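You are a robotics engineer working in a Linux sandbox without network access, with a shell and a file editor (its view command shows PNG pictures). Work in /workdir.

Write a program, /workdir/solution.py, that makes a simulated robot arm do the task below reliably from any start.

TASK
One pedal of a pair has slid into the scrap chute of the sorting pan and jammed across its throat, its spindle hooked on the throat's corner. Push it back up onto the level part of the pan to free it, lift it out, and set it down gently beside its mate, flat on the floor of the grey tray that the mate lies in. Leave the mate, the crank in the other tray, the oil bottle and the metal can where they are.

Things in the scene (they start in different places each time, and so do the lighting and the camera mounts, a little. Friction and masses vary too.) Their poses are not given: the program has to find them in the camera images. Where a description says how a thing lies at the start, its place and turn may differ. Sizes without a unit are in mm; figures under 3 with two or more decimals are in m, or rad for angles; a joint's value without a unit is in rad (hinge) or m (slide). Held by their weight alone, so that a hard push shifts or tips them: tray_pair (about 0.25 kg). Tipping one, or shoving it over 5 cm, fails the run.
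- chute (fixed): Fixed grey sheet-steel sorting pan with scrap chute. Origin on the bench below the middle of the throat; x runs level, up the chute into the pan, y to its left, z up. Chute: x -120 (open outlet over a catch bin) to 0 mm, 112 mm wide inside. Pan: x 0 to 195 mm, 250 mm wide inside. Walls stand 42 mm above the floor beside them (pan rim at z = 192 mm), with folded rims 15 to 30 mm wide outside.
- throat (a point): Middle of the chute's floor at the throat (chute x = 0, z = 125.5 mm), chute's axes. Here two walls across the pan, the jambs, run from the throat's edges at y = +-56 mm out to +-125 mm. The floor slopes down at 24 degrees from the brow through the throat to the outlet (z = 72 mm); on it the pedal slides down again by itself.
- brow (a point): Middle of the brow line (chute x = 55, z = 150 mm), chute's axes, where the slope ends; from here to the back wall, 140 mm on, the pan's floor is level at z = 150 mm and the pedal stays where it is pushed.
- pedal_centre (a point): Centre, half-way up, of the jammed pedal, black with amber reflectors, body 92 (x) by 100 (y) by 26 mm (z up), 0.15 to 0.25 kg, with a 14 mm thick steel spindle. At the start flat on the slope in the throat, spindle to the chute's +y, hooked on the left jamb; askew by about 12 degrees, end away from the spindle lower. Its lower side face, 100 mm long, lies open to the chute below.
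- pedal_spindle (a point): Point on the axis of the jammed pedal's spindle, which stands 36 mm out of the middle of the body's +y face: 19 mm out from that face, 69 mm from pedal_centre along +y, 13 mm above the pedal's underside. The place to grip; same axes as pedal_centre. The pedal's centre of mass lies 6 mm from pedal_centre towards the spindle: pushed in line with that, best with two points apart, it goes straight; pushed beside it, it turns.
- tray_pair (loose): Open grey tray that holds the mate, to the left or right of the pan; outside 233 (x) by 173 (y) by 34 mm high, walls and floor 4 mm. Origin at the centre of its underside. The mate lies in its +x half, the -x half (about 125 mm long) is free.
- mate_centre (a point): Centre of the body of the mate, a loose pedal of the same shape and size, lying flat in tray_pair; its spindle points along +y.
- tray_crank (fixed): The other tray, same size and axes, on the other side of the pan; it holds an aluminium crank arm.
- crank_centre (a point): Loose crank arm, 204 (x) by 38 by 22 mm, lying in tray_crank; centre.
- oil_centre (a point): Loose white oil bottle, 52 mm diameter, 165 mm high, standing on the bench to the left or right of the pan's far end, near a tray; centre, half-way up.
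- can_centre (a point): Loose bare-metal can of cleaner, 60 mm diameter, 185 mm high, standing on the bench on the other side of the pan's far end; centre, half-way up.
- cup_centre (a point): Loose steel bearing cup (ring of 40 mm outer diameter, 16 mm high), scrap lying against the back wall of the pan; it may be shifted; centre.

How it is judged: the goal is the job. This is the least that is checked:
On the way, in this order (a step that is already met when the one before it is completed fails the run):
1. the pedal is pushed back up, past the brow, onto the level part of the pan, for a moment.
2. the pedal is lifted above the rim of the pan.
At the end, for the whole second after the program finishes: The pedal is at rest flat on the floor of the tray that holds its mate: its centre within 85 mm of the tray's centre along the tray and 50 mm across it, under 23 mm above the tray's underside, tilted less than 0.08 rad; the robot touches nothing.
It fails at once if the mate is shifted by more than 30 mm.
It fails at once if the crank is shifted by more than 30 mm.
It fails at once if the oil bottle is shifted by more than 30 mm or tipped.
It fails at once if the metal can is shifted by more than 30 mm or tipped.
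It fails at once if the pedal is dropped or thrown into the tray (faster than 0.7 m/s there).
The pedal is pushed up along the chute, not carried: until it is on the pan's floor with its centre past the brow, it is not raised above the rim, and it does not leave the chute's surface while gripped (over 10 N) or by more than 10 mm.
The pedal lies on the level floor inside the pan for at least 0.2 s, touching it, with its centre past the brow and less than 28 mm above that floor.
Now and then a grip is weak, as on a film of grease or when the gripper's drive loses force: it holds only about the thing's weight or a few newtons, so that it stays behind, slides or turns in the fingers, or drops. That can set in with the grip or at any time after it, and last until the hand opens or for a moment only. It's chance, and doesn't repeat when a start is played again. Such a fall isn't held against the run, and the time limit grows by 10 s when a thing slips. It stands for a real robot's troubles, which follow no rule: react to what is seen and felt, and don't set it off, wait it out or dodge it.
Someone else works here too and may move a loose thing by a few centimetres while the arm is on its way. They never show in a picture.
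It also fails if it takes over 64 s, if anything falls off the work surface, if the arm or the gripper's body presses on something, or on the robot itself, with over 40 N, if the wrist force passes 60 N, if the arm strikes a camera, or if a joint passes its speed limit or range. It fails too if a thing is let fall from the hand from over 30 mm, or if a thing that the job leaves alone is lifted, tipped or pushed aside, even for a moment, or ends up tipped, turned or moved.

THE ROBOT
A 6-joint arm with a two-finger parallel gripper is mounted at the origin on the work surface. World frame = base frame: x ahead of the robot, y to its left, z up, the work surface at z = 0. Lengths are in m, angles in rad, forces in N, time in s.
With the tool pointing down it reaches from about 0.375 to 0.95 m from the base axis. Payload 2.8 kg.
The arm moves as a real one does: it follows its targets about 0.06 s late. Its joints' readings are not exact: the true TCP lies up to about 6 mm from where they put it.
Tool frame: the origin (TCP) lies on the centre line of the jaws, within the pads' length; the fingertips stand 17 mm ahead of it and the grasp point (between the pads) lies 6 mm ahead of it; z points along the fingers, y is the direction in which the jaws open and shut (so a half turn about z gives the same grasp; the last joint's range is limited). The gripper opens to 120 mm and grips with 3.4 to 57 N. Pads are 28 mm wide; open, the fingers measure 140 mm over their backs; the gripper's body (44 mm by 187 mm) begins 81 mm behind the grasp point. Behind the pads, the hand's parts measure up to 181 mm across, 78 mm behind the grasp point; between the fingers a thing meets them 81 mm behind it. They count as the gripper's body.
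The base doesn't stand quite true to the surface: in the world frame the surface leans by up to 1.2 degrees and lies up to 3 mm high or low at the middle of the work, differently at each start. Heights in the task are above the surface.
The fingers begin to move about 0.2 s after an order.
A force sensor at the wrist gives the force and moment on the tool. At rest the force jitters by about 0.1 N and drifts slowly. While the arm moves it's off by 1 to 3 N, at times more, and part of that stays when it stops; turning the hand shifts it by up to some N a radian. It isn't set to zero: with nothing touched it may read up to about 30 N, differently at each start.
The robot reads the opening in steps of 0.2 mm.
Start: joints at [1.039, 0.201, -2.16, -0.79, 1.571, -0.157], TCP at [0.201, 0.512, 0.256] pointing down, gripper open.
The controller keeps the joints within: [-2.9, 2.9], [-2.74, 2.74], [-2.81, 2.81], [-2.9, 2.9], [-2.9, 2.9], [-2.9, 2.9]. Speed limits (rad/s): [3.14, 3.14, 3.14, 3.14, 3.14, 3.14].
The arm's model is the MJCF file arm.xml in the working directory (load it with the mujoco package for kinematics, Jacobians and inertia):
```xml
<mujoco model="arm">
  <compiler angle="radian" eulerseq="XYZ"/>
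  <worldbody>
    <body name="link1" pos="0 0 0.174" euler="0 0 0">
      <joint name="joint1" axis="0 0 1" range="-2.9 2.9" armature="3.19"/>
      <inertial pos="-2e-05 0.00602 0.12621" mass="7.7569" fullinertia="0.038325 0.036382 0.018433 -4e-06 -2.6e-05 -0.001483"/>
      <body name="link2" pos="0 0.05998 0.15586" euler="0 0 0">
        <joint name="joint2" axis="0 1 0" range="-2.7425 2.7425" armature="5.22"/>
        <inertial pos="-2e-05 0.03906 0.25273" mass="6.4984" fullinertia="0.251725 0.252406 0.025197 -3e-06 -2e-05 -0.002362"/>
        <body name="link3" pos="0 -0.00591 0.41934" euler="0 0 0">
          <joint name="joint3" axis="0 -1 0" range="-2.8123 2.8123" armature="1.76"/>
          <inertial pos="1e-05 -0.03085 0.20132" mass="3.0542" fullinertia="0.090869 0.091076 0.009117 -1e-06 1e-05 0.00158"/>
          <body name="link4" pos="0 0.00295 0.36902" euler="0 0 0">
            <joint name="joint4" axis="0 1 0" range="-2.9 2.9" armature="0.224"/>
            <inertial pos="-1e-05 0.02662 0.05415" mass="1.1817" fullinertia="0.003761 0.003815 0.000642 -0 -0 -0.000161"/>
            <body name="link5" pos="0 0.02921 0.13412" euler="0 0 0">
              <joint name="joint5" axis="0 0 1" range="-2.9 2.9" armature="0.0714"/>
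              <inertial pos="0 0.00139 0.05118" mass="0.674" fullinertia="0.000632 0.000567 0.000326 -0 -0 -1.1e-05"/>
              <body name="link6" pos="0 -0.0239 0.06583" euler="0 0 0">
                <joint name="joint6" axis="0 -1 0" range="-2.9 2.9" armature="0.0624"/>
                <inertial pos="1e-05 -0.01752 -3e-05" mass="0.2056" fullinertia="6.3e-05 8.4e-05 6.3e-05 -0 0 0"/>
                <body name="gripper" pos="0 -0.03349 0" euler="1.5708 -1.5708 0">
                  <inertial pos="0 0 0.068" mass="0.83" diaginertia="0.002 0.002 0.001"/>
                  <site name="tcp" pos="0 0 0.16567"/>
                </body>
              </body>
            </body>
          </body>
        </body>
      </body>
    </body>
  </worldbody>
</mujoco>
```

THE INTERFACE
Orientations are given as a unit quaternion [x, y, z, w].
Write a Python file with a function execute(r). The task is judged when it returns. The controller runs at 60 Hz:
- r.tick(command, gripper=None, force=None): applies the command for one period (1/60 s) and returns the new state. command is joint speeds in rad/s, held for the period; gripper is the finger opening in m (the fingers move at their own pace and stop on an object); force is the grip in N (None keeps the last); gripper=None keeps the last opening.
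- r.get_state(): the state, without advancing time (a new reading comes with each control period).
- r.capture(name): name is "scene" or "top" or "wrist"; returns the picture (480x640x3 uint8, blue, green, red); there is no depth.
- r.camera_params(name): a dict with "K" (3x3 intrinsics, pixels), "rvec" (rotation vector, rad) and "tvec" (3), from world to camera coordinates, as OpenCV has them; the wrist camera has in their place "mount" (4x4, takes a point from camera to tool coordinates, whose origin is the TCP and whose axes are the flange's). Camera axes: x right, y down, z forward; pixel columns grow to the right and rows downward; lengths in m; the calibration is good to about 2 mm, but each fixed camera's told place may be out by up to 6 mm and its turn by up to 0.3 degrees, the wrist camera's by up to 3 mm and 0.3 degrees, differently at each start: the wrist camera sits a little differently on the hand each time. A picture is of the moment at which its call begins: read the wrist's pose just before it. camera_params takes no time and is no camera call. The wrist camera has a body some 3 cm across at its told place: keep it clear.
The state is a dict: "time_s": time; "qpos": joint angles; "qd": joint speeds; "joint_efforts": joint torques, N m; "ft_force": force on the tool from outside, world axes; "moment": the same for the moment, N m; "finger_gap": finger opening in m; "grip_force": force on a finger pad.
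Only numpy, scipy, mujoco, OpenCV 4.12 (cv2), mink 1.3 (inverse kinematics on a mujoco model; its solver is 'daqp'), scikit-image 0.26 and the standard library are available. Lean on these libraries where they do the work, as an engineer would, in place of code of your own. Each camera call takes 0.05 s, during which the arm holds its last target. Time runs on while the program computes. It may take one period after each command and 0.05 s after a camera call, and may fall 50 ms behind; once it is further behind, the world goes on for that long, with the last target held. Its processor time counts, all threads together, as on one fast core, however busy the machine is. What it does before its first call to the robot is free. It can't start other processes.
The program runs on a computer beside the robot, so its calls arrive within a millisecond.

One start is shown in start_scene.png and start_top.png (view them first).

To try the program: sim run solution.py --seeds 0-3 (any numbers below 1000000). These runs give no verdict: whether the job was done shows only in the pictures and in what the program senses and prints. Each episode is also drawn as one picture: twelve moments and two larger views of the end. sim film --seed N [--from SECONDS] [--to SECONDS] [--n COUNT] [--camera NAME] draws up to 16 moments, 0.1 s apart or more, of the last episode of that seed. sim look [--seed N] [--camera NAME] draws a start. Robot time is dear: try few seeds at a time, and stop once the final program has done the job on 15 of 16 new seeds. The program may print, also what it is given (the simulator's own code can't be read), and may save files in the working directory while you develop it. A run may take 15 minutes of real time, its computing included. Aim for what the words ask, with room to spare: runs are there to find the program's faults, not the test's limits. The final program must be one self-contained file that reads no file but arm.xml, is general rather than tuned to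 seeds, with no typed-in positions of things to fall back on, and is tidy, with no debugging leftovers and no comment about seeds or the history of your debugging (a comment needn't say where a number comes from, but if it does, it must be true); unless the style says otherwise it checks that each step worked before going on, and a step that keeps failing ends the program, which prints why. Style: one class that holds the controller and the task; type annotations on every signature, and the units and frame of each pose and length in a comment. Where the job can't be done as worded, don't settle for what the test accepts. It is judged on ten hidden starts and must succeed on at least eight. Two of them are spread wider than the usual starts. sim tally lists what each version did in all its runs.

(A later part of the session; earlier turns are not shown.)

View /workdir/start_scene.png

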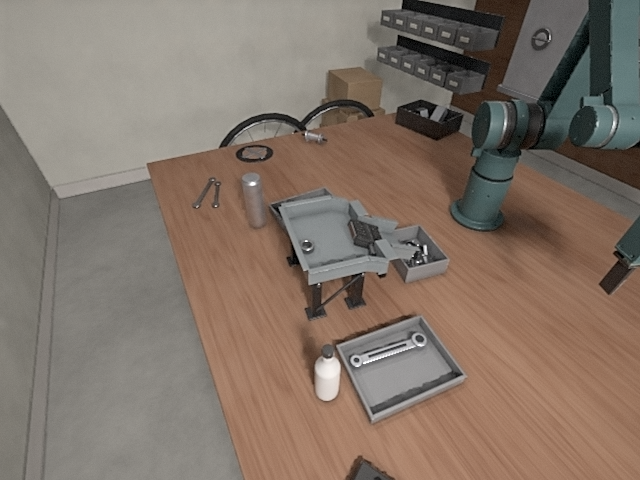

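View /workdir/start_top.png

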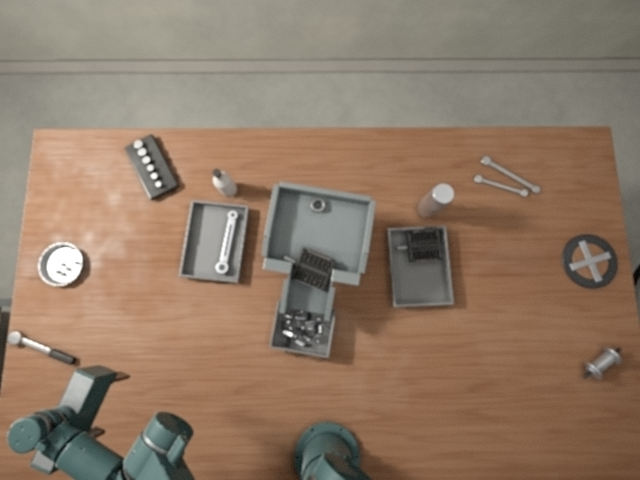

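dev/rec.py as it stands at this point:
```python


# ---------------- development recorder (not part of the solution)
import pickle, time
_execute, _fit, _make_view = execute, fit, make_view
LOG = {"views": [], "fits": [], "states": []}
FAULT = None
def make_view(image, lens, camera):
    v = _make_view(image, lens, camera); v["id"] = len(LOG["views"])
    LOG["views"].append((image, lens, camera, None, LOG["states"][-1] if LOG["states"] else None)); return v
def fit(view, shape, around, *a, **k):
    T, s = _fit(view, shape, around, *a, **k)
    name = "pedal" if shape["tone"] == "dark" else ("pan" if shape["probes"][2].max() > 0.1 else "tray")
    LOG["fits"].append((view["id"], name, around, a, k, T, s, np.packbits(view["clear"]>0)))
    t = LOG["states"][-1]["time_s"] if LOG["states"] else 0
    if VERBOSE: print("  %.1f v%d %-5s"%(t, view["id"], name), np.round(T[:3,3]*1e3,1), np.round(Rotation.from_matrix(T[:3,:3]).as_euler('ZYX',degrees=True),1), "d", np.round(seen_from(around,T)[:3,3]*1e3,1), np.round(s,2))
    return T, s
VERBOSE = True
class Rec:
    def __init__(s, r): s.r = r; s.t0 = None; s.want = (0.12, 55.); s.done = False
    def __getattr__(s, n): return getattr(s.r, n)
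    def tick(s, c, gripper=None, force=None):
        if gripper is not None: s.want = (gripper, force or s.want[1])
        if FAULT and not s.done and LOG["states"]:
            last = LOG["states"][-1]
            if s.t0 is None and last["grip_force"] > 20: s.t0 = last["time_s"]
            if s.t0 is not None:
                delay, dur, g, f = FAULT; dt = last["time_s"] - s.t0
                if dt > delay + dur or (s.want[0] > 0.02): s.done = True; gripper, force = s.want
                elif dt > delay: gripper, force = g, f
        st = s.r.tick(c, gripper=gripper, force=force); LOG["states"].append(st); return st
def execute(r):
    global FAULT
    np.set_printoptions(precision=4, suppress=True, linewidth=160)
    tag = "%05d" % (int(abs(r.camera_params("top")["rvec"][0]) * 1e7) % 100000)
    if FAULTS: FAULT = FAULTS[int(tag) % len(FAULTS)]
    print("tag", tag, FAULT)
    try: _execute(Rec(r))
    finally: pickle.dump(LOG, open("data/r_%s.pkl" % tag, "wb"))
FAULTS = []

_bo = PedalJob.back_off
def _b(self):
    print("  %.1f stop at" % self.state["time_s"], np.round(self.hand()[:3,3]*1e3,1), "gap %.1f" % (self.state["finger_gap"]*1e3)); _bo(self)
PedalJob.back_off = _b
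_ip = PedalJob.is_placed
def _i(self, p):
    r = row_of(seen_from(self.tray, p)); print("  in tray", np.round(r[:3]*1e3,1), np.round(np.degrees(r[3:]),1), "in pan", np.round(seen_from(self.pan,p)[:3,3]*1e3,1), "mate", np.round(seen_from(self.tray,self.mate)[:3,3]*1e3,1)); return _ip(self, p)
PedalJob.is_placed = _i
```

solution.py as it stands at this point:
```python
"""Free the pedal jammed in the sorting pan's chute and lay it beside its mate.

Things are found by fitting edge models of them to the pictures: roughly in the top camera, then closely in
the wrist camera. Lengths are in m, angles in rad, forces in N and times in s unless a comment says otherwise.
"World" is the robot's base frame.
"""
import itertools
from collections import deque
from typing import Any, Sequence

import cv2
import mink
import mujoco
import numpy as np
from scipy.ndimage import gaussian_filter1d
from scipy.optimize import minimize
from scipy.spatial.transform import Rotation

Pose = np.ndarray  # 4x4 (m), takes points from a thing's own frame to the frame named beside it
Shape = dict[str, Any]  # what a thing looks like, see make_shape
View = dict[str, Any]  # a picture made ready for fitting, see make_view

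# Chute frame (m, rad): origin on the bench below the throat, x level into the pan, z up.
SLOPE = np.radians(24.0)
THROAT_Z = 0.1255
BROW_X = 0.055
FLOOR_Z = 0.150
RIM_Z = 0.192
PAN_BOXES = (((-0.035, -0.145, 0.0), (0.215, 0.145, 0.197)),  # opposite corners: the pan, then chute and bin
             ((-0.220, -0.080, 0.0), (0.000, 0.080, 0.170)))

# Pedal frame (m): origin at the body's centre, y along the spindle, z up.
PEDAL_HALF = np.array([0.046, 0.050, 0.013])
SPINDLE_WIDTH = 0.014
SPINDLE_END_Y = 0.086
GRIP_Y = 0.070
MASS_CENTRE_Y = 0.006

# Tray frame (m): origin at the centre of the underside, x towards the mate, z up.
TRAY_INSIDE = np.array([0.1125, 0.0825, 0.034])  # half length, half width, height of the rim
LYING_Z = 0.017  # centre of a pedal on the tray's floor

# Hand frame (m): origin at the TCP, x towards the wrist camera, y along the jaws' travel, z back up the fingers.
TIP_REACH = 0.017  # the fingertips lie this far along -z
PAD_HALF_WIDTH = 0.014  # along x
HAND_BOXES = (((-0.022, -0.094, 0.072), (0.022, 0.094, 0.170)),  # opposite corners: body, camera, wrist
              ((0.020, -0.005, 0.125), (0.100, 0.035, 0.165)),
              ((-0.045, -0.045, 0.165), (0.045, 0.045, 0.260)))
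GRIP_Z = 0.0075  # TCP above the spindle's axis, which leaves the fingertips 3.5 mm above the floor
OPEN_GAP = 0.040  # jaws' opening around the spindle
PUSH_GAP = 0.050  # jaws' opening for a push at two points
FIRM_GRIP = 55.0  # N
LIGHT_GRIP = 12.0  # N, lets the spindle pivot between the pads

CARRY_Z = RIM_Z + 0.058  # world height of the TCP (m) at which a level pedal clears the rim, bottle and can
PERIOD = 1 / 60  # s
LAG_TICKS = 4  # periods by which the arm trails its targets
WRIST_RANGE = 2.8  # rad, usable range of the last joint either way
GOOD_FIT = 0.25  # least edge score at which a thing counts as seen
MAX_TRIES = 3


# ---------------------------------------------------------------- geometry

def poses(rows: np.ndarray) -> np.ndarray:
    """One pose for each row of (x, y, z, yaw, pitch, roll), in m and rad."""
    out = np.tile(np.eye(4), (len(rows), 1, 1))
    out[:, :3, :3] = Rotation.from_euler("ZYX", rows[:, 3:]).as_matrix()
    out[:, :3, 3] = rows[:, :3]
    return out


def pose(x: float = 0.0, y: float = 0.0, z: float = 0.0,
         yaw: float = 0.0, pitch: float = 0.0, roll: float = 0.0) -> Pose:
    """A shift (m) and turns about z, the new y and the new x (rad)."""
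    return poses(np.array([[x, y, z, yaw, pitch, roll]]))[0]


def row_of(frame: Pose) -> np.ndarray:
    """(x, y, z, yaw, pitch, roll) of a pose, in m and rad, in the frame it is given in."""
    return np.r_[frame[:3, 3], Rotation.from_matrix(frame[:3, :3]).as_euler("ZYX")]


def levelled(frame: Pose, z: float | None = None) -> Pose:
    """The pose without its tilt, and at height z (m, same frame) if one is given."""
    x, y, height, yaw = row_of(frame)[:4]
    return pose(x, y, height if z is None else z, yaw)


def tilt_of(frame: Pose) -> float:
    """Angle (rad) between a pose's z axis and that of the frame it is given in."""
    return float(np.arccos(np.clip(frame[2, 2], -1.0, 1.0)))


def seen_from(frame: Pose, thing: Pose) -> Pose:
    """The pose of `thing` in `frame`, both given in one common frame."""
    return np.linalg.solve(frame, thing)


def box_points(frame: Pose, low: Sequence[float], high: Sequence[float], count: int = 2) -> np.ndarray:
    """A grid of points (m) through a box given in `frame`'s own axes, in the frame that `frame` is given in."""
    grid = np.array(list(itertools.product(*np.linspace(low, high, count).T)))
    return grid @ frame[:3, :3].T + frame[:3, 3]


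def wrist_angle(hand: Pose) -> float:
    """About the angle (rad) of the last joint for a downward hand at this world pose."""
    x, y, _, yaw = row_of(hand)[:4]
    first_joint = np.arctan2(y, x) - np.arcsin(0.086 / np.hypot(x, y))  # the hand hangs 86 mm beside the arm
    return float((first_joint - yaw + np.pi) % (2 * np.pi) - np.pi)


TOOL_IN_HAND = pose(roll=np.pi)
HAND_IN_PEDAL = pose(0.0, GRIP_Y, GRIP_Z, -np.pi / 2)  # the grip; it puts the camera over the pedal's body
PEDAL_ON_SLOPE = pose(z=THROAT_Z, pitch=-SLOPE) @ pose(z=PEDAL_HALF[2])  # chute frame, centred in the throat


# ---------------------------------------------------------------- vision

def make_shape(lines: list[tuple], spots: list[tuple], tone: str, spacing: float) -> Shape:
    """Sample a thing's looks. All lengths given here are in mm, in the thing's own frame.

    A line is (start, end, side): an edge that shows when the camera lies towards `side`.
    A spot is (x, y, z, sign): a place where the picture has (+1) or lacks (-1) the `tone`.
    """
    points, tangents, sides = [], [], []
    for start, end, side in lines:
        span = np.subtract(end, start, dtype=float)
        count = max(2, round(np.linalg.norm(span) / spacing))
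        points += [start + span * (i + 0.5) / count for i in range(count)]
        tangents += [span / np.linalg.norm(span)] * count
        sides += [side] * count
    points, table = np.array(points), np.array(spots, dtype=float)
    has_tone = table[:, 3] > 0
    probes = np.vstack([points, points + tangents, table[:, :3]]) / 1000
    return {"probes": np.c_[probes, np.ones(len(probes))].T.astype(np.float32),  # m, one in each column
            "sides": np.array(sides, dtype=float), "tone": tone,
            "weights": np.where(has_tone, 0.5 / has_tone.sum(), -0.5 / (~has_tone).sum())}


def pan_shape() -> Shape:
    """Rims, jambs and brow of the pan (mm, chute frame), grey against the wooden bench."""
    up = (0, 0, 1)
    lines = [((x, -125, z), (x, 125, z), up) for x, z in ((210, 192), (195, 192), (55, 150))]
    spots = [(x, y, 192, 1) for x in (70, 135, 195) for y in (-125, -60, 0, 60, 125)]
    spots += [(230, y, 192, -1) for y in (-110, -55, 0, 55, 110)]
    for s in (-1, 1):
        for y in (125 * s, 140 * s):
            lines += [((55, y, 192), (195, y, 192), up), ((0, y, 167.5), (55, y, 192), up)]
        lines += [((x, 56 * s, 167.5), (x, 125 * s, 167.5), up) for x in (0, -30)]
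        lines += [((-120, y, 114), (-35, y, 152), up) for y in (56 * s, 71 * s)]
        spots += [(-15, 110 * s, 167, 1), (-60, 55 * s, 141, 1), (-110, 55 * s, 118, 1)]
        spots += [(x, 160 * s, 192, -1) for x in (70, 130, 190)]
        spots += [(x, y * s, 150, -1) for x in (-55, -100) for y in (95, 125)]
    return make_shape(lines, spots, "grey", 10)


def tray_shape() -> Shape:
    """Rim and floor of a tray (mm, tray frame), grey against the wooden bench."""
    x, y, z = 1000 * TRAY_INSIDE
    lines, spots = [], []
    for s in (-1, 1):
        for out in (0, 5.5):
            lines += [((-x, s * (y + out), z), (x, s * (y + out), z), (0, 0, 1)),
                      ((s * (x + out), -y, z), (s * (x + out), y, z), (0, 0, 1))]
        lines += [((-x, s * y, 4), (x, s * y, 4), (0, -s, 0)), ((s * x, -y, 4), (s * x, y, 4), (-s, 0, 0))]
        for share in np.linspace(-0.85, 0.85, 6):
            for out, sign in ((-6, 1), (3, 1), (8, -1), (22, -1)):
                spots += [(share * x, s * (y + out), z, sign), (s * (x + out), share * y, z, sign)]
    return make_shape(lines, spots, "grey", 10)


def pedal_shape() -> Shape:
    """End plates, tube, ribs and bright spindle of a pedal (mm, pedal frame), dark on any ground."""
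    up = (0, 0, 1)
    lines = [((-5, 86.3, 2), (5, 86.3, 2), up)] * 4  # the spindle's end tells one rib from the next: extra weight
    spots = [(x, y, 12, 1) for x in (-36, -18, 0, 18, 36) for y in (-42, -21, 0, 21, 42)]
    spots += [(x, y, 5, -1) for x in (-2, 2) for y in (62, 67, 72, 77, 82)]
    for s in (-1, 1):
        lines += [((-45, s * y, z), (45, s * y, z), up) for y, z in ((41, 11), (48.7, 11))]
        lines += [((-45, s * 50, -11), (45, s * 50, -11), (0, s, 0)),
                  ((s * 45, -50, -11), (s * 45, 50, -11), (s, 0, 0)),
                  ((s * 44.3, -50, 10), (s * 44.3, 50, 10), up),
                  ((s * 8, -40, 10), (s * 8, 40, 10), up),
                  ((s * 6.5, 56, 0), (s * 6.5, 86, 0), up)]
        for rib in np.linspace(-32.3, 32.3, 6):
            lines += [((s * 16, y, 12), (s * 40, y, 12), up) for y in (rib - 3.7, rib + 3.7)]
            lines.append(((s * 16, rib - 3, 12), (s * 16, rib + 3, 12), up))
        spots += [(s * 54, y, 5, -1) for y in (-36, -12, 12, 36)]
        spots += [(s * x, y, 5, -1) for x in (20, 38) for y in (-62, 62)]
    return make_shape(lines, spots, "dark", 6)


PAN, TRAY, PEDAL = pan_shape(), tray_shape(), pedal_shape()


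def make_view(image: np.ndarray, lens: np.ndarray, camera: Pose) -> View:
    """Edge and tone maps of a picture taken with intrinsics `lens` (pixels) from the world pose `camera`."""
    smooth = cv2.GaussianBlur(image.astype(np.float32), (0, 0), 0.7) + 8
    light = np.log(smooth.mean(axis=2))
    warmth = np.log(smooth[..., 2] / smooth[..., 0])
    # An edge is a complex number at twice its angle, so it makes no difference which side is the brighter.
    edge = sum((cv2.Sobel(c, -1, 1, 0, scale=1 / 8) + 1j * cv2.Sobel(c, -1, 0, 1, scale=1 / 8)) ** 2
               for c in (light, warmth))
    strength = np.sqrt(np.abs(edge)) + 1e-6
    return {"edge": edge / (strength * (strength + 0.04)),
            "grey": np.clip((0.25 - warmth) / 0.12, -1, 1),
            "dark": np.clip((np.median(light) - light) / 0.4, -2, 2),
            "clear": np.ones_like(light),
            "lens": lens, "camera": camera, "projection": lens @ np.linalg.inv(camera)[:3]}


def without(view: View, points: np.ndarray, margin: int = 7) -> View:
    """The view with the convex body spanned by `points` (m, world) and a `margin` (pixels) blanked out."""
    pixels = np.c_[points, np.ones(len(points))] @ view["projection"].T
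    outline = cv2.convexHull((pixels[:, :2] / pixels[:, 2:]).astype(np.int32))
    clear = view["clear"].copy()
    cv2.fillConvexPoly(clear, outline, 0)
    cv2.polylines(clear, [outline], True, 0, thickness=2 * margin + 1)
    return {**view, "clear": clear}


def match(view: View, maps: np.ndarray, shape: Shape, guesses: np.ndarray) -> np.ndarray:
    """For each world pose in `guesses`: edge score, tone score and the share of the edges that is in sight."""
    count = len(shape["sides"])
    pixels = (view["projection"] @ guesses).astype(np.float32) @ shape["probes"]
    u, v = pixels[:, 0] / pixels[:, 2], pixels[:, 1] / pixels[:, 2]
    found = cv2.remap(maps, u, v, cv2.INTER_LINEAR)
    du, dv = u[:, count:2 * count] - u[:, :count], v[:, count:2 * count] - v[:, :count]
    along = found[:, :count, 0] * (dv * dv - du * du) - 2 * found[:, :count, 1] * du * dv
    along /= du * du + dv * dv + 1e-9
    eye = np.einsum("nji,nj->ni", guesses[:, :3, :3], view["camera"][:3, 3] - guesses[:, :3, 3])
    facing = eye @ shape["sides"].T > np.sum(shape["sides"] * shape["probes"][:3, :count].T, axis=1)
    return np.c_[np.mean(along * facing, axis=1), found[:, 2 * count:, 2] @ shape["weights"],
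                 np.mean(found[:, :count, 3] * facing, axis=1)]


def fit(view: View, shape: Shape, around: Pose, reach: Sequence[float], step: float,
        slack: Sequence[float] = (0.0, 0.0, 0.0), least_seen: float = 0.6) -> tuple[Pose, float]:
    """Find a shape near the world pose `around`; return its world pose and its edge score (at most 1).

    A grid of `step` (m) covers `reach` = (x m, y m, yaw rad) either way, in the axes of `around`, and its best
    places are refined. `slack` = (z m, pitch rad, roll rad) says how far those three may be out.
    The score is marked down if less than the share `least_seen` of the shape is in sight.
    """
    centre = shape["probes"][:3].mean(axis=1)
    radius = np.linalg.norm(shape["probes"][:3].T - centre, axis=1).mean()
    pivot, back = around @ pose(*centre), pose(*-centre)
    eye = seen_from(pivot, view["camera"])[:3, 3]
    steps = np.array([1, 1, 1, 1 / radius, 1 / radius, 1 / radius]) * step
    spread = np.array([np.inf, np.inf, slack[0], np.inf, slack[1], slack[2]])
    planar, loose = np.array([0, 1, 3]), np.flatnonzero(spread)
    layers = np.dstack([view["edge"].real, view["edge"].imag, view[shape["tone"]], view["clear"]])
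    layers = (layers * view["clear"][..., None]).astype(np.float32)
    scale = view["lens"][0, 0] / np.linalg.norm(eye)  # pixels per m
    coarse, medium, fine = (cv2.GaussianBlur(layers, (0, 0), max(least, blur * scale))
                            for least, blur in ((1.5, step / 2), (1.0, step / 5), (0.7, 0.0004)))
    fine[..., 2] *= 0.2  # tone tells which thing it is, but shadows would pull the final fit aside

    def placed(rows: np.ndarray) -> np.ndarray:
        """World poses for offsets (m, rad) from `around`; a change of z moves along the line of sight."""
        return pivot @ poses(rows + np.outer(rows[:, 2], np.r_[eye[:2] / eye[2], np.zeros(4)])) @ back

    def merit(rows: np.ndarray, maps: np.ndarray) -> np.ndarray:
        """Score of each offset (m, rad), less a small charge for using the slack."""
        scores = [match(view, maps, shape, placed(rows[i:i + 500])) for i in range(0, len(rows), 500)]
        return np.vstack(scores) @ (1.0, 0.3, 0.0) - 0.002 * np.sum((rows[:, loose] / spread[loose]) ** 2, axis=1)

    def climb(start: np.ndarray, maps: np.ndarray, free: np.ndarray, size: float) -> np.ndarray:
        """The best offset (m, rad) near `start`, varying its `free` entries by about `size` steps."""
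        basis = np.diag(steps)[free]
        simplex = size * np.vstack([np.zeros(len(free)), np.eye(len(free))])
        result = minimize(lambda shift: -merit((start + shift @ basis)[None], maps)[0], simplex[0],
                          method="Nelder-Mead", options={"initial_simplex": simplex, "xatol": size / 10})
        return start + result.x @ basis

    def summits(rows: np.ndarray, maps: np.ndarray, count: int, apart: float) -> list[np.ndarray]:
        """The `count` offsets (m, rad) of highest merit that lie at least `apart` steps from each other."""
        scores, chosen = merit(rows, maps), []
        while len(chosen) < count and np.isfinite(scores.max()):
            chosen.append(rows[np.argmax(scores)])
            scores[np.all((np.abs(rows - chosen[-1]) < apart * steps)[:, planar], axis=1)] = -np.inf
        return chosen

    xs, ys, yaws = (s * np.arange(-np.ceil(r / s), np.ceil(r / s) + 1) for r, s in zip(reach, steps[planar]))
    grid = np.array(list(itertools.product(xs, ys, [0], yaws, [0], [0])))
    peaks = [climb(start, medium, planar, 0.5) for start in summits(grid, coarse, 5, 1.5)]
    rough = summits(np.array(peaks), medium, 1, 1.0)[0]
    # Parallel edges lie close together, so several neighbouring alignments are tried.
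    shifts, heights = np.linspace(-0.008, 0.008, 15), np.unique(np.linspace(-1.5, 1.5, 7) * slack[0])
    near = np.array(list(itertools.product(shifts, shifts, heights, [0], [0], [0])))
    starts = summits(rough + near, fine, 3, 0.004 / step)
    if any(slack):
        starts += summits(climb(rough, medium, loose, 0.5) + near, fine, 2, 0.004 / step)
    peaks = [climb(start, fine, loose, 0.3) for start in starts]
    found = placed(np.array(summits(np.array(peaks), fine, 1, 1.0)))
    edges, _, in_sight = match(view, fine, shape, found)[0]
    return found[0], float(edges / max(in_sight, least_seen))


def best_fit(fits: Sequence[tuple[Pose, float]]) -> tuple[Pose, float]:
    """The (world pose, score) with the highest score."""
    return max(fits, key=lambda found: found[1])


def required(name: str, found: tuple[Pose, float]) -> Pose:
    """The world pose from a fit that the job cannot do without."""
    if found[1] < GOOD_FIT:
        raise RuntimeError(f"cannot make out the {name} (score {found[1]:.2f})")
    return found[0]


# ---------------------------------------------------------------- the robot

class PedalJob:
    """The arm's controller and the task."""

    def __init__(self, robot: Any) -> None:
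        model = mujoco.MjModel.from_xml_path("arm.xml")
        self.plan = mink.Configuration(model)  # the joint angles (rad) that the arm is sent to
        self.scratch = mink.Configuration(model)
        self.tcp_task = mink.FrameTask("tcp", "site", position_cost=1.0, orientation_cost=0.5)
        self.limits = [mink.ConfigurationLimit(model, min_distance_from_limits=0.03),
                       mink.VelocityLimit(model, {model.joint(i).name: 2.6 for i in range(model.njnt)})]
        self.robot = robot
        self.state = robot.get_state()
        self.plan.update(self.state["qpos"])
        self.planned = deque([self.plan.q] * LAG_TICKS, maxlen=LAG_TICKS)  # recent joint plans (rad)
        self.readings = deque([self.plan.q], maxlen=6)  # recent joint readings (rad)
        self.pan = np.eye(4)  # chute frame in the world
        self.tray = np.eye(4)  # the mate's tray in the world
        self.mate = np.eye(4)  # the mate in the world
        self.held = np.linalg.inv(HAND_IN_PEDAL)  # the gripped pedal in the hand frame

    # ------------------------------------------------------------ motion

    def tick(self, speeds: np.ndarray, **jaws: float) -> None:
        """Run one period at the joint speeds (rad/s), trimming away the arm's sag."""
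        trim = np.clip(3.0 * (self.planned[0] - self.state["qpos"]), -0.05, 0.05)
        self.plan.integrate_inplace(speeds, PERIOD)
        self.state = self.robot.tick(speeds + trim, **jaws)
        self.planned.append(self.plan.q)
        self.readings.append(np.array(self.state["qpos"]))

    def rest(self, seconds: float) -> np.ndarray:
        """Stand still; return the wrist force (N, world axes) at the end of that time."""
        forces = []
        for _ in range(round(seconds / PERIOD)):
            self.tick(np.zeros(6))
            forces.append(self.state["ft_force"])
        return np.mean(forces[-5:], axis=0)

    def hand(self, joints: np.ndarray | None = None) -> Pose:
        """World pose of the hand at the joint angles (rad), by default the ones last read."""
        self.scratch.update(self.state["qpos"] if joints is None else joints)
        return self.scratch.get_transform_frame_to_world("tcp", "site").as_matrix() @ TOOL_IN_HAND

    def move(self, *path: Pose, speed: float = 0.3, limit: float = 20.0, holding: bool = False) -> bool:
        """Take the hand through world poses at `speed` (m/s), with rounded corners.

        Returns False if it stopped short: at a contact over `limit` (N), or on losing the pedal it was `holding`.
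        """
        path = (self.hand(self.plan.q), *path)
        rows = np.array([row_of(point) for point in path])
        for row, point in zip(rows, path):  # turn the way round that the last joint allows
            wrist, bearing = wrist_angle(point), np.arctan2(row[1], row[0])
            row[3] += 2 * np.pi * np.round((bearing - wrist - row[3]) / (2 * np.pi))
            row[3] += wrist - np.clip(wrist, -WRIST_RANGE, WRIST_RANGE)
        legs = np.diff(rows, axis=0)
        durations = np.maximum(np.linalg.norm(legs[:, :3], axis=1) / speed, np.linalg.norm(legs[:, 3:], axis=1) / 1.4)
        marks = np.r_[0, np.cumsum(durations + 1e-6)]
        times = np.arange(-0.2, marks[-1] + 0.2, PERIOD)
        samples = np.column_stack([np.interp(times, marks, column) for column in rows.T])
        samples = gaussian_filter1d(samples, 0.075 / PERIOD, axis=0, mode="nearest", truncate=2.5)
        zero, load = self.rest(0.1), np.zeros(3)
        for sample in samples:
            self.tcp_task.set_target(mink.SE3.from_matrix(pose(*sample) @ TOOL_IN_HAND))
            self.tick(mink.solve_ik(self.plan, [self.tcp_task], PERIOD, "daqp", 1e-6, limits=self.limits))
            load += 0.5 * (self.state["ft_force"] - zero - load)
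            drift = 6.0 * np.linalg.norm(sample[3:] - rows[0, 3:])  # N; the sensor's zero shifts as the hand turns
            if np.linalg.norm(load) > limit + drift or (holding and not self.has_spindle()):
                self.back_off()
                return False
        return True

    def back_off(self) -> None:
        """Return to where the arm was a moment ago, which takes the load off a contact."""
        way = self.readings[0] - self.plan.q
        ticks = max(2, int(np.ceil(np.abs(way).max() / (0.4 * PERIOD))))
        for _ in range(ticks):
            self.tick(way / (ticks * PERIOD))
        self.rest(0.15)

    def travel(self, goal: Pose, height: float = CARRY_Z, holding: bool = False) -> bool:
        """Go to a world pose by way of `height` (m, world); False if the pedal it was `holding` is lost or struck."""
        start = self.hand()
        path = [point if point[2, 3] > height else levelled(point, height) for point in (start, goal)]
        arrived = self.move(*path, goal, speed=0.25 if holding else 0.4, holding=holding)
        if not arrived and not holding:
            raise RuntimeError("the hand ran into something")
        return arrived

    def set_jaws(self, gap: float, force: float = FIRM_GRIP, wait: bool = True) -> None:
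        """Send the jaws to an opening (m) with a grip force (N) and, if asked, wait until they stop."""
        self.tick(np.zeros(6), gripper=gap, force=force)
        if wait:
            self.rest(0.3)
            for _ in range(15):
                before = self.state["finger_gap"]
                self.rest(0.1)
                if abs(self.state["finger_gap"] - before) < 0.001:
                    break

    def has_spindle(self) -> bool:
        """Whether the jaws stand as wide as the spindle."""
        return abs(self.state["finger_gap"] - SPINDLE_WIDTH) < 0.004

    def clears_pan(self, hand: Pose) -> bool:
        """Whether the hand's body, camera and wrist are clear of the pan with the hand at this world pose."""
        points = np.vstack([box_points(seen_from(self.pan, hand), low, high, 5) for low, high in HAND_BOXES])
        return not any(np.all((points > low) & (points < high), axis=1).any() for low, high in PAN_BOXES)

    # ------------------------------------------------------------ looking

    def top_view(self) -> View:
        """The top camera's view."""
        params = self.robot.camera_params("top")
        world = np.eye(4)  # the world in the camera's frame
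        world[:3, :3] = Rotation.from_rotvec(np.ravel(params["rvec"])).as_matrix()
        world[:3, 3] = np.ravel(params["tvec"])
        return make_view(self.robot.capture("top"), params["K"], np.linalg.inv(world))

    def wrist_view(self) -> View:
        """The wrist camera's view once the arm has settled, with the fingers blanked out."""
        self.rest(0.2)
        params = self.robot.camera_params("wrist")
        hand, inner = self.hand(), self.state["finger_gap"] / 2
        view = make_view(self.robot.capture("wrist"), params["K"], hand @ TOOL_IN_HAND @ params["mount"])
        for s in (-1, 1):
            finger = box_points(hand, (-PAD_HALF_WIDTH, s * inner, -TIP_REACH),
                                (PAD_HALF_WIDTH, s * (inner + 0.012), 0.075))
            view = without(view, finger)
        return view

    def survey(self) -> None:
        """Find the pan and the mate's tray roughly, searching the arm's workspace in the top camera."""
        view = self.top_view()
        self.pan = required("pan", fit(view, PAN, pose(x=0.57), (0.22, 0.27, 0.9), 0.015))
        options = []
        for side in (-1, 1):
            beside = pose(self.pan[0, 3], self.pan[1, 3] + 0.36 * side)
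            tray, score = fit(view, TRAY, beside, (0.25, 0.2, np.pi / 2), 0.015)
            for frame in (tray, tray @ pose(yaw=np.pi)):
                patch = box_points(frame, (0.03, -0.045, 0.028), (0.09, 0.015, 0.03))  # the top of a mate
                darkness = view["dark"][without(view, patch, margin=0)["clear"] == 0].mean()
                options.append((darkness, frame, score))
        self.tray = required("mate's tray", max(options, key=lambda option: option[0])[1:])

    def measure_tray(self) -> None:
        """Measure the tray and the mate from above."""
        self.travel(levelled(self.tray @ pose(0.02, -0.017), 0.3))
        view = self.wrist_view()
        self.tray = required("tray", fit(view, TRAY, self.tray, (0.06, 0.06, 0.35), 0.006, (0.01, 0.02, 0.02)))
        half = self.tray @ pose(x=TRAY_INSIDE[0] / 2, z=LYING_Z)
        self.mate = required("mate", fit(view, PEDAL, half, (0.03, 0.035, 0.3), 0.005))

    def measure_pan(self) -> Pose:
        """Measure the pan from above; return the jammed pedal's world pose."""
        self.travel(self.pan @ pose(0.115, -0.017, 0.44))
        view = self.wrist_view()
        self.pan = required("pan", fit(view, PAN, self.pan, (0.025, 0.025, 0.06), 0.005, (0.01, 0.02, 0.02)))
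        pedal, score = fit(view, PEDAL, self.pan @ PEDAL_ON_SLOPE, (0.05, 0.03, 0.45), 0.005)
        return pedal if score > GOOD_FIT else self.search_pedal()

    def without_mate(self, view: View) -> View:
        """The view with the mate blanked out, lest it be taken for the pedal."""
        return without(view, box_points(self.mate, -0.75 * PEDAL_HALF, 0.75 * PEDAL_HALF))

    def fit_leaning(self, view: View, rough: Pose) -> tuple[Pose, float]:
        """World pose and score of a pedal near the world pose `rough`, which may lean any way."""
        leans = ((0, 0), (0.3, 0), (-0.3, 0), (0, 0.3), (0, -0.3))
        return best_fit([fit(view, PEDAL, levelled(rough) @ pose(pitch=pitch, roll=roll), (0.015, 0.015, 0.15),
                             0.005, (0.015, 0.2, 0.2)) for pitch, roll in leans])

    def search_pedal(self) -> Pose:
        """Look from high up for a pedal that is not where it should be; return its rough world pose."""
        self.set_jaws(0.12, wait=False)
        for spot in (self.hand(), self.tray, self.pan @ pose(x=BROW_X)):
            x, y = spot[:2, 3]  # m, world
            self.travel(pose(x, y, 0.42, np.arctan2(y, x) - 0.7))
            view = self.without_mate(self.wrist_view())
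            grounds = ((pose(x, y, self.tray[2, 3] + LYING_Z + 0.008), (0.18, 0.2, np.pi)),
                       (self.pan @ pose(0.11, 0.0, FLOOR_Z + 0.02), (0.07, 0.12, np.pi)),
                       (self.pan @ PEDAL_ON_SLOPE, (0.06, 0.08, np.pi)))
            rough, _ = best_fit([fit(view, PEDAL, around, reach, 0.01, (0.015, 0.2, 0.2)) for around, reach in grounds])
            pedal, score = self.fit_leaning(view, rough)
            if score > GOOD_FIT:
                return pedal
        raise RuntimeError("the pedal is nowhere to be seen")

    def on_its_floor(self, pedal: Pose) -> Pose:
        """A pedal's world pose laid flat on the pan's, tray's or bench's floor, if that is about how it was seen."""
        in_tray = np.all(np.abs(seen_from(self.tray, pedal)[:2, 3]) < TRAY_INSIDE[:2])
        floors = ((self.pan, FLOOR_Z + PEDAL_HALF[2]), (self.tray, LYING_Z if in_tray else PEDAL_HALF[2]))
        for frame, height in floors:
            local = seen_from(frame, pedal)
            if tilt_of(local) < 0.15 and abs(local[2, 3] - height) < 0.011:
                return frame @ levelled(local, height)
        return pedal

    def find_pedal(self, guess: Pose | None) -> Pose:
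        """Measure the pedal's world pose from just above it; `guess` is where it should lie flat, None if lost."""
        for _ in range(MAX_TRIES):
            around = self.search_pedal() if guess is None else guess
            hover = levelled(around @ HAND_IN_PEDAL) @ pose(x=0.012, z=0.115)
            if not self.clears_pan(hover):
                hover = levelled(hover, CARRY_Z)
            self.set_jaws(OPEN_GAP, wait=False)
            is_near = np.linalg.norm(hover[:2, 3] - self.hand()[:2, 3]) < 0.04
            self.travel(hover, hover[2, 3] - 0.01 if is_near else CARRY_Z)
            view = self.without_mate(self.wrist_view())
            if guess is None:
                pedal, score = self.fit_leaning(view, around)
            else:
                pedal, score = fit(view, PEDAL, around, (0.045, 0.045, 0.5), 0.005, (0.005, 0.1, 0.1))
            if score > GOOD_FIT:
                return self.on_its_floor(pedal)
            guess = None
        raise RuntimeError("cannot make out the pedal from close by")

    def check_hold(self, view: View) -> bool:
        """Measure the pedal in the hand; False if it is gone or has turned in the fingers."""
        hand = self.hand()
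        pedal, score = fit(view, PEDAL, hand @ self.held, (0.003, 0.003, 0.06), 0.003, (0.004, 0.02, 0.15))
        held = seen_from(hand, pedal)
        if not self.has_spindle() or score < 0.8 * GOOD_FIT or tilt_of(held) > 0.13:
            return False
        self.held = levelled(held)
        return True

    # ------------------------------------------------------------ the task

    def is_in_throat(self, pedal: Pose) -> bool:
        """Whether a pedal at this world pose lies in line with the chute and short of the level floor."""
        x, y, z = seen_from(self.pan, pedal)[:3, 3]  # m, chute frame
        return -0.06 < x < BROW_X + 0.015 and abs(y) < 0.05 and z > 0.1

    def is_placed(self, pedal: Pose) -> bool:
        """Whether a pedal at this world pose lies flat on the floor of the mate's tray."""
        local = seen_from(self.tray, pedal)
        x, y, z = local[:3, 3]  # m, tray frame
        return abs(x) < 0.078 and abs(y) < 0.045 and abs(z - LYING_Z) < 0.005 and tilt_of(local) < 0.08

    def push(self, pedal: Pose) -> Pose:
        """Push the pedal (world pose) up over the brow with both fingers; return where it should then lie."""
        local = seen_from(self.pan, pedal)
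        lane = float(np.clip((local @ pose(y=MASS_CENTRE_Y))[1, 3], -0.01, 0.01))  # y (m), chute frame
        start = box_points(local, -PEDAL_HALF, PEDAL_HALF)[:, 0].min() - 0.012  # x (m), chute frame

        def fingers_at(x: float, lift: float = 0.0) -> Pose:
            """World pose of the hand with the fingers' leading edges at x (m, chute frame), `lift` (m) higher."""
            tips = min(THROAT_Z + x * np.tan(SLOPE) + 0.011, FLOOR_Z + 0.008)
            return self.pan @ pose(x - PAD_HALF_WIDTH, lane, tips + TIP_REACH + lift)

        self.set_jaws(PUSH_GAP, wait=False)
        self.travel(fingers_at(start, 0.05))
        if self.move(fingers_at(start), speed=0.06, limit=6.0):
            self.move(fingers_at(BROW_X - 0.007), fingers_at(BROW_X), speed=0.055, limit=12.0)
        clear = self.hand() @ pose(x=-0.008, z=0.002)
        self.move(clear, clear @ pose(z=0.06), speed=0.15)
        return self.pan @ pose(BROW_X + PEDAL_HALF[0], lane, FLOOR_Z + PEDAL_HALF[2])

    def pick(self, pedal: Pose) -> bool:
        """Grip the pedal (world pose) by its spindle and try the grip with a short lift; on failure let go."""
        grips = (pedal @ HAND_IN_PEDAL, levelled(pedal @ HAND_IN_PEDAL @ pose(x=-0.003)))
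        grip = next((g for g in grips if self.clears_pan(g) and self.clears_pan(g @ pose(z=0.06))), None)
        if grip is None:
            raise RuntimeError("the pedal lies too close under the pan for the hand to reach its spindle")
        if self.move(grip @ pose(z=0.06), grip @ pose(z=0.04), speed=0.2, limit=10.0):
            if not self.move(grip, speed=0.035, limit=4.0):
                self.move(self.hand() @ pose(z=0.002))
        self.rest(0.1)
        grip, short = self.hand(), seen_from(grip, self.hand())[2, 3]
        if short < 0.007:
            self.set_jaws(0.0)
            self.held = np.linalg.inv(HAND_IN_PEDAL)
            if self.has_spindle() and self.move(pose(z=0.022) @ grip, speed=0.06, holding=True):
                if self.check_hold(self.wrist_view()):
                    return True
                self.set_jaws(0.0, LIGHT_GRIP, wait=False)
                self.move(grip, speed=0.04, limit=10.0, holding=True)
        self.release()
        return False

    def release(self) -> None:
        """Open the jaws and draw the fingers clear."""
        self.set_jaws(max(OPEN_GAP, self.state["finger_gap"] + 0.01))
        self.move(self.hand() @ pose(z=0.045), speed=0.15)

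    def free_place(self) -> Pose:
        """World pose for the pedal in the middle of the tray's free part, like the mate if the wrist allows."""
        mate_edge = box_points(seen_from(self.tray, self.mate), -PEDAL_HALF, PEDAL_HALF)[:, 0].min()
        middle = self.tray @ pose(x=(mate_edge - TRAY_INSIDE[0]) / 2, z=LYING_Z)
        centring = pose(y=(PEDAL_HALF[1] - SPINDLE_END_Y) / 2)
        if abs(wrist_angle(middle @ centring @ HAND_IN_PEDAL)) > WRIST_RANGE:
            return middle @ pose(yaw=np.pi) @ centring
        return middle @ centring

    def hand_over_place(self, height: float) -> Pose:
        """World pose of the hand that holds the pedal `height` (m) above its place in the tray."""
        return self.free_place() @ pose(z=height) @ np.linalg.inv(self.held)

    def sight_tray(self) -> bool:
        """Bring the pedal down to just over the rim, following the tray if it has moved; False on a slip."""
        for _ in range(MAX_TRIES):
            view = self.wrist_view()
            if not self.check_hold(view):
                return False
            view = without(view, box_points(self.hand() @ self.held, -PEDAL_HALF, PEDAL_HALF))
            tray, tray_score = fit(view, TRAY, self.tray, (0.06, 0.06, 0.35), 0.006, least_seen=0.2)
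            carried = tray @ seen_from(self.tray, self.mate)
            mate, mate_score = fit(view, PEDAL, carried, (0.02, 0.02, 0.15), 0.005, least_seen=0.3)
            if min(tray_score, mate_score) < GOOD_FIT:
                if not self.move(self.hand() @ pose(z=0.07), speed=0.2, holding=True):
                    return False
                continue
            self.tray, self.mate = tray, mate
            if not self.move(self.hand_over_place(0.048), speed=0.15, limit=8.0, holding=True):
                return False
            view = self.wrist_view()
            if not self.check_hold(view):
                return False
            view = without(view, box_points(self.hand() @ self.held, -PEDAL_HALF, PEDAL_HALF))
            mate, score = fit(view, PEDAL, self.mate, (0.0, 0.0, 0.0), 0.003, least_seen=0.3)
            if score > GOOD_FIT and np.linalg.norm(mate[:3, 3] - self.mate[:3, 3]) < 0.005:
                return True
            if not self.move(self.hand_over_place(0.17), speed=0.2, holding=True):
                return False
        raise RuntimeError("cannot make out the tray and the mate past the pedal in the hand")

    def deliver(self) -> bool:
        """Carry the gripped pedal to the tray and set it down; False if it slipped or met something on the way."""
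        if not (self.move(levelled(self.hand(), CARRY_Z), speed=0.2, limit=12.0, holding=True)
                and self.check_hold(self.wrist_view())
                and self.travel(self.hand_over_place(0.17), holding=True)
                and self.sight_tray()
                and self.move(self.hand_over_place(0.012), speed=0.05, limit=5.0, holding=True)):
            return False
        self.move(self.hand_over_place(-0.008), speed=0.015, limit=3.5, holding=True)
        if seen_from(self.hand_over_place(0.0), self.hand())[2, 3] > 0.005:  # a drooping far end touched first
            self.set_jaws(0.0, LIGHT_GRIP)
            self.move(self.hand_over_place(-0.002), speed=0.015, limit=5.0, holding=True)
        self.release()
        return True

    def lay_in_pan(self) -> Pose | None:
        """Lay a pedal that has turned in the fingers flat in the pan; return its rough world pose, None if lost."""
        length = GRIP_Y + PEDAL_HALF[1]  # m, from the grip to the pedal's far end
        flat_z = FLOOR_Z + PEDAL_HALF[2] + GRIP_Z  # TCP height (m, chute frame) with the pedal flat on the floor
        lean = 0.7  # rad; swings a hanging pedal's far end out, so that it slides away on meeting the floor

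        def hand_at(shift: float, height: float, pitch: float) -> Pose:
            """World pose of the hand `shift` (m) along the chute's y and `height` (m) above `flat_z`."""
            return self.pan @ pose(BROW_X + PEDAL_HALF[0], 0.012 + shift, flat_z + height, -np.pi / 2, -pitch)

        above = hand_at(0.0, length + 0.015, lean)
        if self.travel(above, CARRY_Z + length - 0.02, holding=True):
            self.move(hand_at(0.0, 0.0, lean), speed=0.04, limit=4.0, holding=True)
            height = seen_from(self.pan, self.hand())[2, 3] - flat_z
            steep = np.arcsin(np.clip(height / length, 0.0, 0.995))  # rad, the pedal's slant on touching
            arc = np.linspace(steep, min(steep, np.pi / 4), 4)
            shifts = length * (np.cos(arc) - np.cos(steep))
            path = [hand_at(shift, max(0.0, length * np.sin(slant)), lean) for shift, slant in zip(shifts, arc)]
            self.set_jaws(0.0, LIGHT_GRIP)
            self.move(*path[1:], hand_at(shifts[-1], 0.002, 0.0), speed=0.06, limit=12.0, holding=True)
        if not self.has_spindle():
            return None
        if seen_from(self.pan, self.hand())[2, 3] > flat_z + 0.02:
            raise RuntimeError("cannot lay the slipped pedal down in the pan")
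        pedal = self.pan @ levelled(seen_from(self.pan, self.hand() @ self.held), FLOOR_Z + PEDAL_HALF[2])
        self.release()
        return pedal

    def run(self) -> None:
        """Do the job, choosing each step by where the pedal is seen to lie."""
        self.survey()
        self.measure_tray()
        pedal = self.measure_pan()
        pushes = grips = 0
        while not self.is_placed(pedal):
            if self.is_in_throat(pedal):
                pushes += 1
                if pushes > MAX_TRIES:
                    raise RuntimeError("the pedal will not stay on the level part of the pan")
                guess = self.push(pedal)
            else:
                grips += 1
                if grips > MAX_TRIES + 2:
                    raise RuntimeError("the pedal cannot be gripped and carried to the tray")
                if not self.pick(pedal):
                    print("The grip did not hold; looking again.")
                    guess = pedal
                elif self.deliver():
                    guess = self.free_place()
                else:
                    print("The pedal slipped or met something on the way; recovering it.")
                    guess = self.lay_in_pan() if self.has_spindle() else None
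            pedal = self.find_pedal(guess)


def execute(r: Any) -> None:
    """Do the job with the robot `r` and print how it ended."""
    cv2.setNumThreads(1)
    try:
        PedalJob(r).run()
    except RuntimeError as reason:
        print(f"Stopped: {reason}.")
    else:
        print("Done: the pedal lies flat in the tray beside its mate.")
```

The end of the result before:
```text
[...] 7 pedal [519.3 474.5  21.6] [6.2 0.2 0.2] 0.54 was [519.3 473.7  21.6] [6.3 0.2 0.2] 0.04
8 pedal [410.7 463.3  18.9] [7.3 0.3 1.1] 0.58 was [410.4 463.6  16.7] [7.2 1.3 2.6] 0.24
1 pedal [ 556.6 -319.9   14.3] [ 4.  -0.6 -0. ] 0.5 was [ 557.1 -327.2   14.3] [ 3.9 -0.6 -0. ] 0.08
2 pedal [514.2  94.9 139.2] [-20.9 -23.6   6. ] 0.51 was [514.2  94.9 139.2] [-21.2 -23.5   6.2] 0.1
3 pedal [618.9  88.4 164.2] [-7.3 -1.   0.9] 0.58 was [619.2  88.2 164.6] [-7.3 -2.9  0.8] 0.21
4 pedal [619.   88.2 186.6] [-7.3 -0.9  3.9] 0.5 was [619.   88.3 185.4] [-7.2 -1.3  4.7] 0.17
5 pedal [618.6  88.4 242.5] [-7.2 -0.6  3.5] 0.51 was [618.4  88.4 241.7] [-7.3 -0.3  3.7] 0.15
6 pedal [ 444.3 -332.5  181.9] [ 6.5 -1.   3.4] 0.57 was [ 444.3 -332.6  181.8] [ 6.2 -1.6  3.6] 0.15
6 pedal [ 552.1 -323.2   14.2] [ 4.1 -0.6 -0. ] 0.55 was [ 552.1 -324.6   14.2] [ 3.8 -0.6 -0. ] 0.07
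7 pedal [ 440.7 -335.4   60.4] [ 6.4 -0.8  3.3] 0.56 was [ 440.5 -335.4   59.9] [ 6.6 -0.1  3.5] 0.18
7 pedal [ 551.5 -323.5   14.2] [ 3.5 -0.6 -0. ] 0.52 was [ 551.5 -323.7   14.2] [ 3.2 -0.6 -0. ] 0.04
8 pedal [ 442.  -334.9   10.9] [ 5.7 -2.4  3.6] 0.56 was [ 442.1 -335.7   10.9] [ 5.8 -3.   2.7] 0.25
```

```bash
cd /workdir; python - <<'E'
s=open('solution.py').read()
s=s.replace("fit(view, PEDAL, hand @ self.held, (0.003, 0.003, 0.06), 0.003, (0.004, 0.02, 0.15))","fit(view, PEDAL, hand @ PEDAL_IN_HAND, (0.003, 0.003, 0.06), 0.003, (0.004, 0.02, 0.15))")
s=s.replace("np.linalg.inv(HAND_IN_PEDAL)","PEDAL_IN_HAND").replace("PEDAL_ON_SLOPE = pose","PEDAL_IN_HAND = np.linalg.inv(HAND_IN_PEDAL)\nPEDAL_ON_SLOPE = pose")
open('solution.py','w').write(s)
s=open('dev/rec.py').read()
s=s.replace("    if FAULTS: FAULT = FAULTS[int(tag) % len(FAULTS)]\n","""    import os
    for i, f in enumerate(FAULTS):
        try: os.close(os.open("data/lock%d" % i, os.O_CREAT | os.O_EXCL)); FAULT = f; break
        except FileExistsError: pass
""").replace("if VERBOSE: print(","if VERBOSE and t > 17: print(")
open('dev/rec.py','w').write(s)
E
cat > dev/go.sh <<'E'
rm -f data/lock*; cat solution.py dev/rec.py > dev/run.py; echo "FAULTS = [$2]" >> dev/run.py; sim run dev/run.py --seeds $1
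E
sh dev/go.sh 6-9 "(0.0,99,0.0,3.4),(3.3,0.15,0.0,3.4),(4.0,99,0.0,3.4),(6.0,0.4,0.025,55)"
```

```text
seed 6: ran (39.36 s, 3.11 s of it while the program computed)
  peaks (forces smoothed over 0.04 s; joint_speed as a share of its limit): {'wrist_N': 5.18, 'joint_speed': 0.49}
  printed:
    tag 91364 (0.0, 99, 0.0, 3.4)
      in tray [-127.2  262.7  138.1] [-23.3 -23.5   5.5] in pan [ -4.8  -2.  137.6] mate [ 61.1 -21.2  17. ]
      in tray [-21.2 253.6 163.7] [-9.5 -0.1 -0. ] in pan [101.2   6.6 163. ] mate [ 61.1 -21.2  17. ]
      19.3 v4 pedal [606.  -37.6 178.3] [-3.9  0.3 12.6] d [ -0.7   1.8 -15.6] 0.6
    The grip did not hold; looking again.
      22.9 v5 pedal [605.6 -40.1 168.7] [-4.1  1.   0.4] d [-0.2  0.1 -1.8] 0.61
      in tray [-21.4 253.8 163.7] [-9.6 -0.1 -0. ] in pan [100.9   6.7 163. ] mate [ 61.1 -21.2  17. ]
      27.3 v6 pedal [605.2 -41.3 191.7] [-4.4  0.1  2.6] d [-0.7  0.7 -2. ] 0.56
      28.5 v7 pedal [604.8 -41.5 241.1] [-4.3 -0.1  2.9] d [-0.7  0.7 -2.2] 0.56
      30.6 v8 pedal [ 602.8 -315.5  190.2] [5.5 0.6 3.1] d [-0.7  0.6 -2.2] 0.58
      30.6 v8 tray  [ 649.2 -290.7    6.3] [5.6 0.4 0.1] d [-0.8 -0.2  0. ] 0.59
      30.6 v8 pedal [ 711.7 -306.2   22.9] [5.5 0.4 0.1] d [-0.5 -0.3  0. ] 0.63
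      32.5 v9 pedal [ 602.2 -313.5   69.1] [5.9 0.5 3.2] d [-0.8  0.5 -2.2] 0.58
      32.5 v9 pedal [ 711.2 -305.9   22.9] [5.7 0.4 0.1] d [-0.4  0.4  0. ] 0.58
      35.3 stop at [ 596.9 -245.4   31.1] gap 13.1
      37.8 v10 pedal [ 603.6 -315.3   23.4] [5.7 0.1 0.9] d [ 1.1 -1.9 -0.1] 0.62
      in tray [-47.9 -19.9  17. ] [0. 0. 0.] in pan [ 119.4 -268.    16.2] mate [ 60.6 -21.5  17. ]
    Done: the pedal lies flat in the tray beside its mate.
seed 7: ran (49.03 s, 3.24 s of it while the program computed)
  peaks (forces smoothed over 0.04 s; joint_speed as a share of its limit): {'wrist_N': 33.82, 'joint_speed': 0.48}
  printed:
    tag 31163 (3.3, 0.15, 0.0, 3.4)
      in tray [-14.8 486.9 149.3] [-23.4 -23.    6.7] in pan [ -4.1  -2.  137.9] mate [ 59.4 -19.9  17. ]
      in tray [ 92.2 477.9 174.3] [-8.8  0.1  1. ] in pan [103.    6.1 163. ] mate [ 59.4 -19.9  17. ]
      20.0 v4 pedal [654.2  66.  191.1] [-9.1 -0.8  3.4] d [ 0.6  0.1 -1.8] 0.55
      21.1 v5 pedal [654.2  67.4 226.1] [-8.2  0.7  2.7] d [  1.3   0.4 -17.2] 0.48
      22.3 stop at [630.5  24.8 257. ] gap 13.1
    The pedal slipped or met something on the way; recovering it.
      27.8 stop at [652.9  71.7 182.5] gap 12.9
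      31.7 v6 pedal [644.7   7.8 167.6] [-8.5 -1.8  0.8] d [-0.1  5.8 -1.1] 0.62
      in tray [ 83.8 418.5 173.2] [-8.7  0.1  1. ] in pan [103.9 -53.8 163. ] mate [ 59.4 -19.9  17. ]
      36.2 v7 pedal [646.    6.1 190. ] [-9.  -1.   3.4] d [ 0.7  0.6 -2. ] 0.55
      37.3 v8 pedal [645.4   7.4 241.3] [-9.  -0.5  2.6] d [ 0.7  0.6 -2.1] 0.54
      40.3 v9 pedal [ 509.7 -430.9  180.8] [ 0.4 -0.4  1.1] d [ 0.5  0.2 -2.7] 0.55
      40.3 v9 tray  [ 564.6 -411.7   -2.3] [-0.5 -0.4 -0.4] d [1.4 0.5 0. ] 0.65
      40.3 v9 pedal [ 622.7 -432.9   15.3] [-2.7 -0.4 -0.4] d [-0.9 -1.  -0. ] 0.57
      42.2 v10 pedal [ 514.1 -430.1   62.8] [-0.5 -0.6  0.4] d [ 0.5  0.1 -2.9] 0.55
      42.2 v10 pedal [ 622.6 -433.2   15.3] [-2.6 -0.4 -0.4] d [-0.1 -0.3 -0. ] 0.54
      45.0 stop at [ 513.7 -359.9   22. ] gap 13.1
      47.4 v11 pedal [ 514.4 -430.4   13.4] [-0.5 -2.   2.1] d [ 1.1 -1.3 -1.1] 0.62
      in tray [-49.9 -19.3  17. ] [-0.1  0.   0. ] in pan [  40.9 -508.6   14.8] mate [ 58.4 -20.9  17. ]
    Done: the pedal lies flat in the tray beside its mate.
seed 8: ran (36.52 s, 2.87 s of it while the program computed)
  peaks (forces smoothed over 0.04 s; joint_speed as a share of its limit): {'wrist_N': 14.73, 'joint_speed': 0.55}
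  printed:
    tag 28236 (4.0, 99, 0.0, 3.4)
      in tray [ -25.9 -306.5  137.7] [ -9.7 -23.1   5.2] in pan [ -3.7  -2.1 138.1] mate [ 62.5 -20.   17. ]
      in tray [  79.1 -290.3  161.9] [ 3.9  0.4 -0.2] in pan [101.9   6.8 163. ] mate [ 62.5 -20.   17. ]
      17.4 stop at [561.9 140.  186.3] gap 8.4
    The grip did not hold; looking again.
      19.9 v4 pedal [572.6  69.5 163.9] [ 6.9  1.7 -0.2] d [-1.7 -0.3 -2.7] 0.57
      in tray [  77.4 -290.7  161.9] [ 1.8  0.4 -0.2] in pan [100.2   6.5 163. ] mate [ 62.5 -20.   17. ]
      24.4 v5 pedal [574.   67.5 187.2] [ 6.4 -0.  -0.2] d [ 0.7 -0.5 -2.3] 0.51
      25.5 v6 pedal [573.6  67.5 240.9] [ 6.5 -0.2  0.2] d [ 0.7 -0.5 -2.4] 0.5
      27.8 v7 pedal [421.1 331.6 189.1] [5.1 0.1 2.6] d [ 0.8  0.  -1.9] 0.52
      27.8 v7 tray  [469.5 351.8   4.2] [ 4.9  0.  -0.1] d [-0.4 -0.1 -0. ] 0.58
      27.8 v7 pedal [533.3 336.8  21.2] [ 4.1  0.  -0.1] d [-0.2 -0.3  0. ] 0.52
      29.7 v8 pedal [422.  329.7  67.6] [4.8 0.  2.8] d [ 0.8  0.  -1.8] 0.52
      29.7 v8 pedal [532.8 336.2  21.2] [ 3.6  0.  -0.1] d [-0.5 -0.6 -0. ] 0.51
      32.5 stop at [415.3 400.   27.9] gap 13.1
      34.9 v9 pedal [422.3 330.5  19.2] [5.1 0.5 0.6] d [-0.4  0.8 -2. ] 0.58
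      in tray [-48.9 -17.2  17. ] [ 0.2  0.  -0. ] in pan [ -6.4 288.6  18.5] mate [ 62.3 -20.4  17. ]
    Done: the pedal lies flat in the tray beside its mate.
seed 9: ran (43.39 s, 3.02 s of it while the program computed)
  peaks (forces smoothed over 0.04 s; joint_speed as a share of its limit): {'wrist_N': 17.18, 'joint_speed': 0.49}
  printed:
    tag 50537 (6.0, 0.4, 0.025, 55)
      in tray [  25.8 -362.   139.3] [-12.9 -23.3   4.9] in pan [ -4.   -2.4 138. ] mate [ 59.2 -14.7  17. ]
      in tray [ 130.3 -351.6  163.8] [ 0.4  0.2 -0.5] in pan [100.5   6.7 163. ] mate [ 59.2 -14.7  17. ]
      17.5 stop at [638.3 138.5 184.1] gap 9.8
    The grip did not hold; looking again.
      20.0 v4 pedal [647.4  66.4 163.3] [ 8.3 -1.   0.2] d [-3.5 -1.5 -1.8] 0.56
      in tray [ 126.7 -353.1  163.8] [ 0.2  0.2 -0.5] in pan [ 97.    5.2 163. ] mate [ 59.2 -14.7  17. ]
      24.1 stop at [636.6 136.5 188.6] gap 8.8
    The grip did not hold; looking again.
      26.6 v5 pedal [645.1  65.9 164.2] [ 6.5  0.1 -0.4] d [-2.3 -0.1 -1. ] 0.53
      in tray [ 124.4 -353.3  163.9] [-1.6  0.2 -0.5] in pan [ 94.7   5.1 163. ] mate [ 59.2 -14.7  17. ]
      31.0 v6 pedal [644.7  65.1 187.4] [6.6 0.  1.9] d [-0.9  1.  -1. ] 0.5
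      32.2 v7 pedal [644.3  65.5 242.5] [6.7 0.1 3.4] d [-0.9  1.2 -0.9] 0.51
      34.8 v8 pedal [423.3 374.2 187. ] [8.  0.5 3.3] d [-1.   1.2 -0.9] 0.47
      34.8 v8 tray  [468.4 397.1   2.1] [8.4 0.1 0.1] d [-3.7 -0.9  0. ] 0.59
      34.8 v8 pedal [529.1 390.2  19. ] [11.   0.1  0.1] d [-0.2 -0.9  0. ] 0.54
      36.7 v9 pedal [419.8 373.5  66.1] [8.5 0.2 3.8] d [-0.9  1.1 -1.1] 0.45
      36.7 v9 pedal [528.5 391.3  19. ] [10.9  0.1  0.1] d [-0.3  1.2  0. ] 0.5
      39.4 stop at [411.4 440.9  26.6] gap 13.1
      41.8 v10 pedal [420.7 373.   18.4] [ 8.4 -1.5  1.7] d [ 0.1  1.2 -0.7] 0.57
      in tray [-50.7 -16.8  17. ] [0. 0. 0.] in pan [-80.3 343.4  18.3] mate [ 59.  -15.6  17. ]
    Done: the pedal lies flat in the tray beside its mate.
seed 6 drawn, picture: /workdir/pics/film_14_6.png
seed 7 drawn, picture: /workdir/pics/film_14_7.png
seed 8 drawn, picture: /workdir/pics/film_14_8.png
seed 9 drawn, picture: /workdir/pics/film_14_9.png
4 run
```

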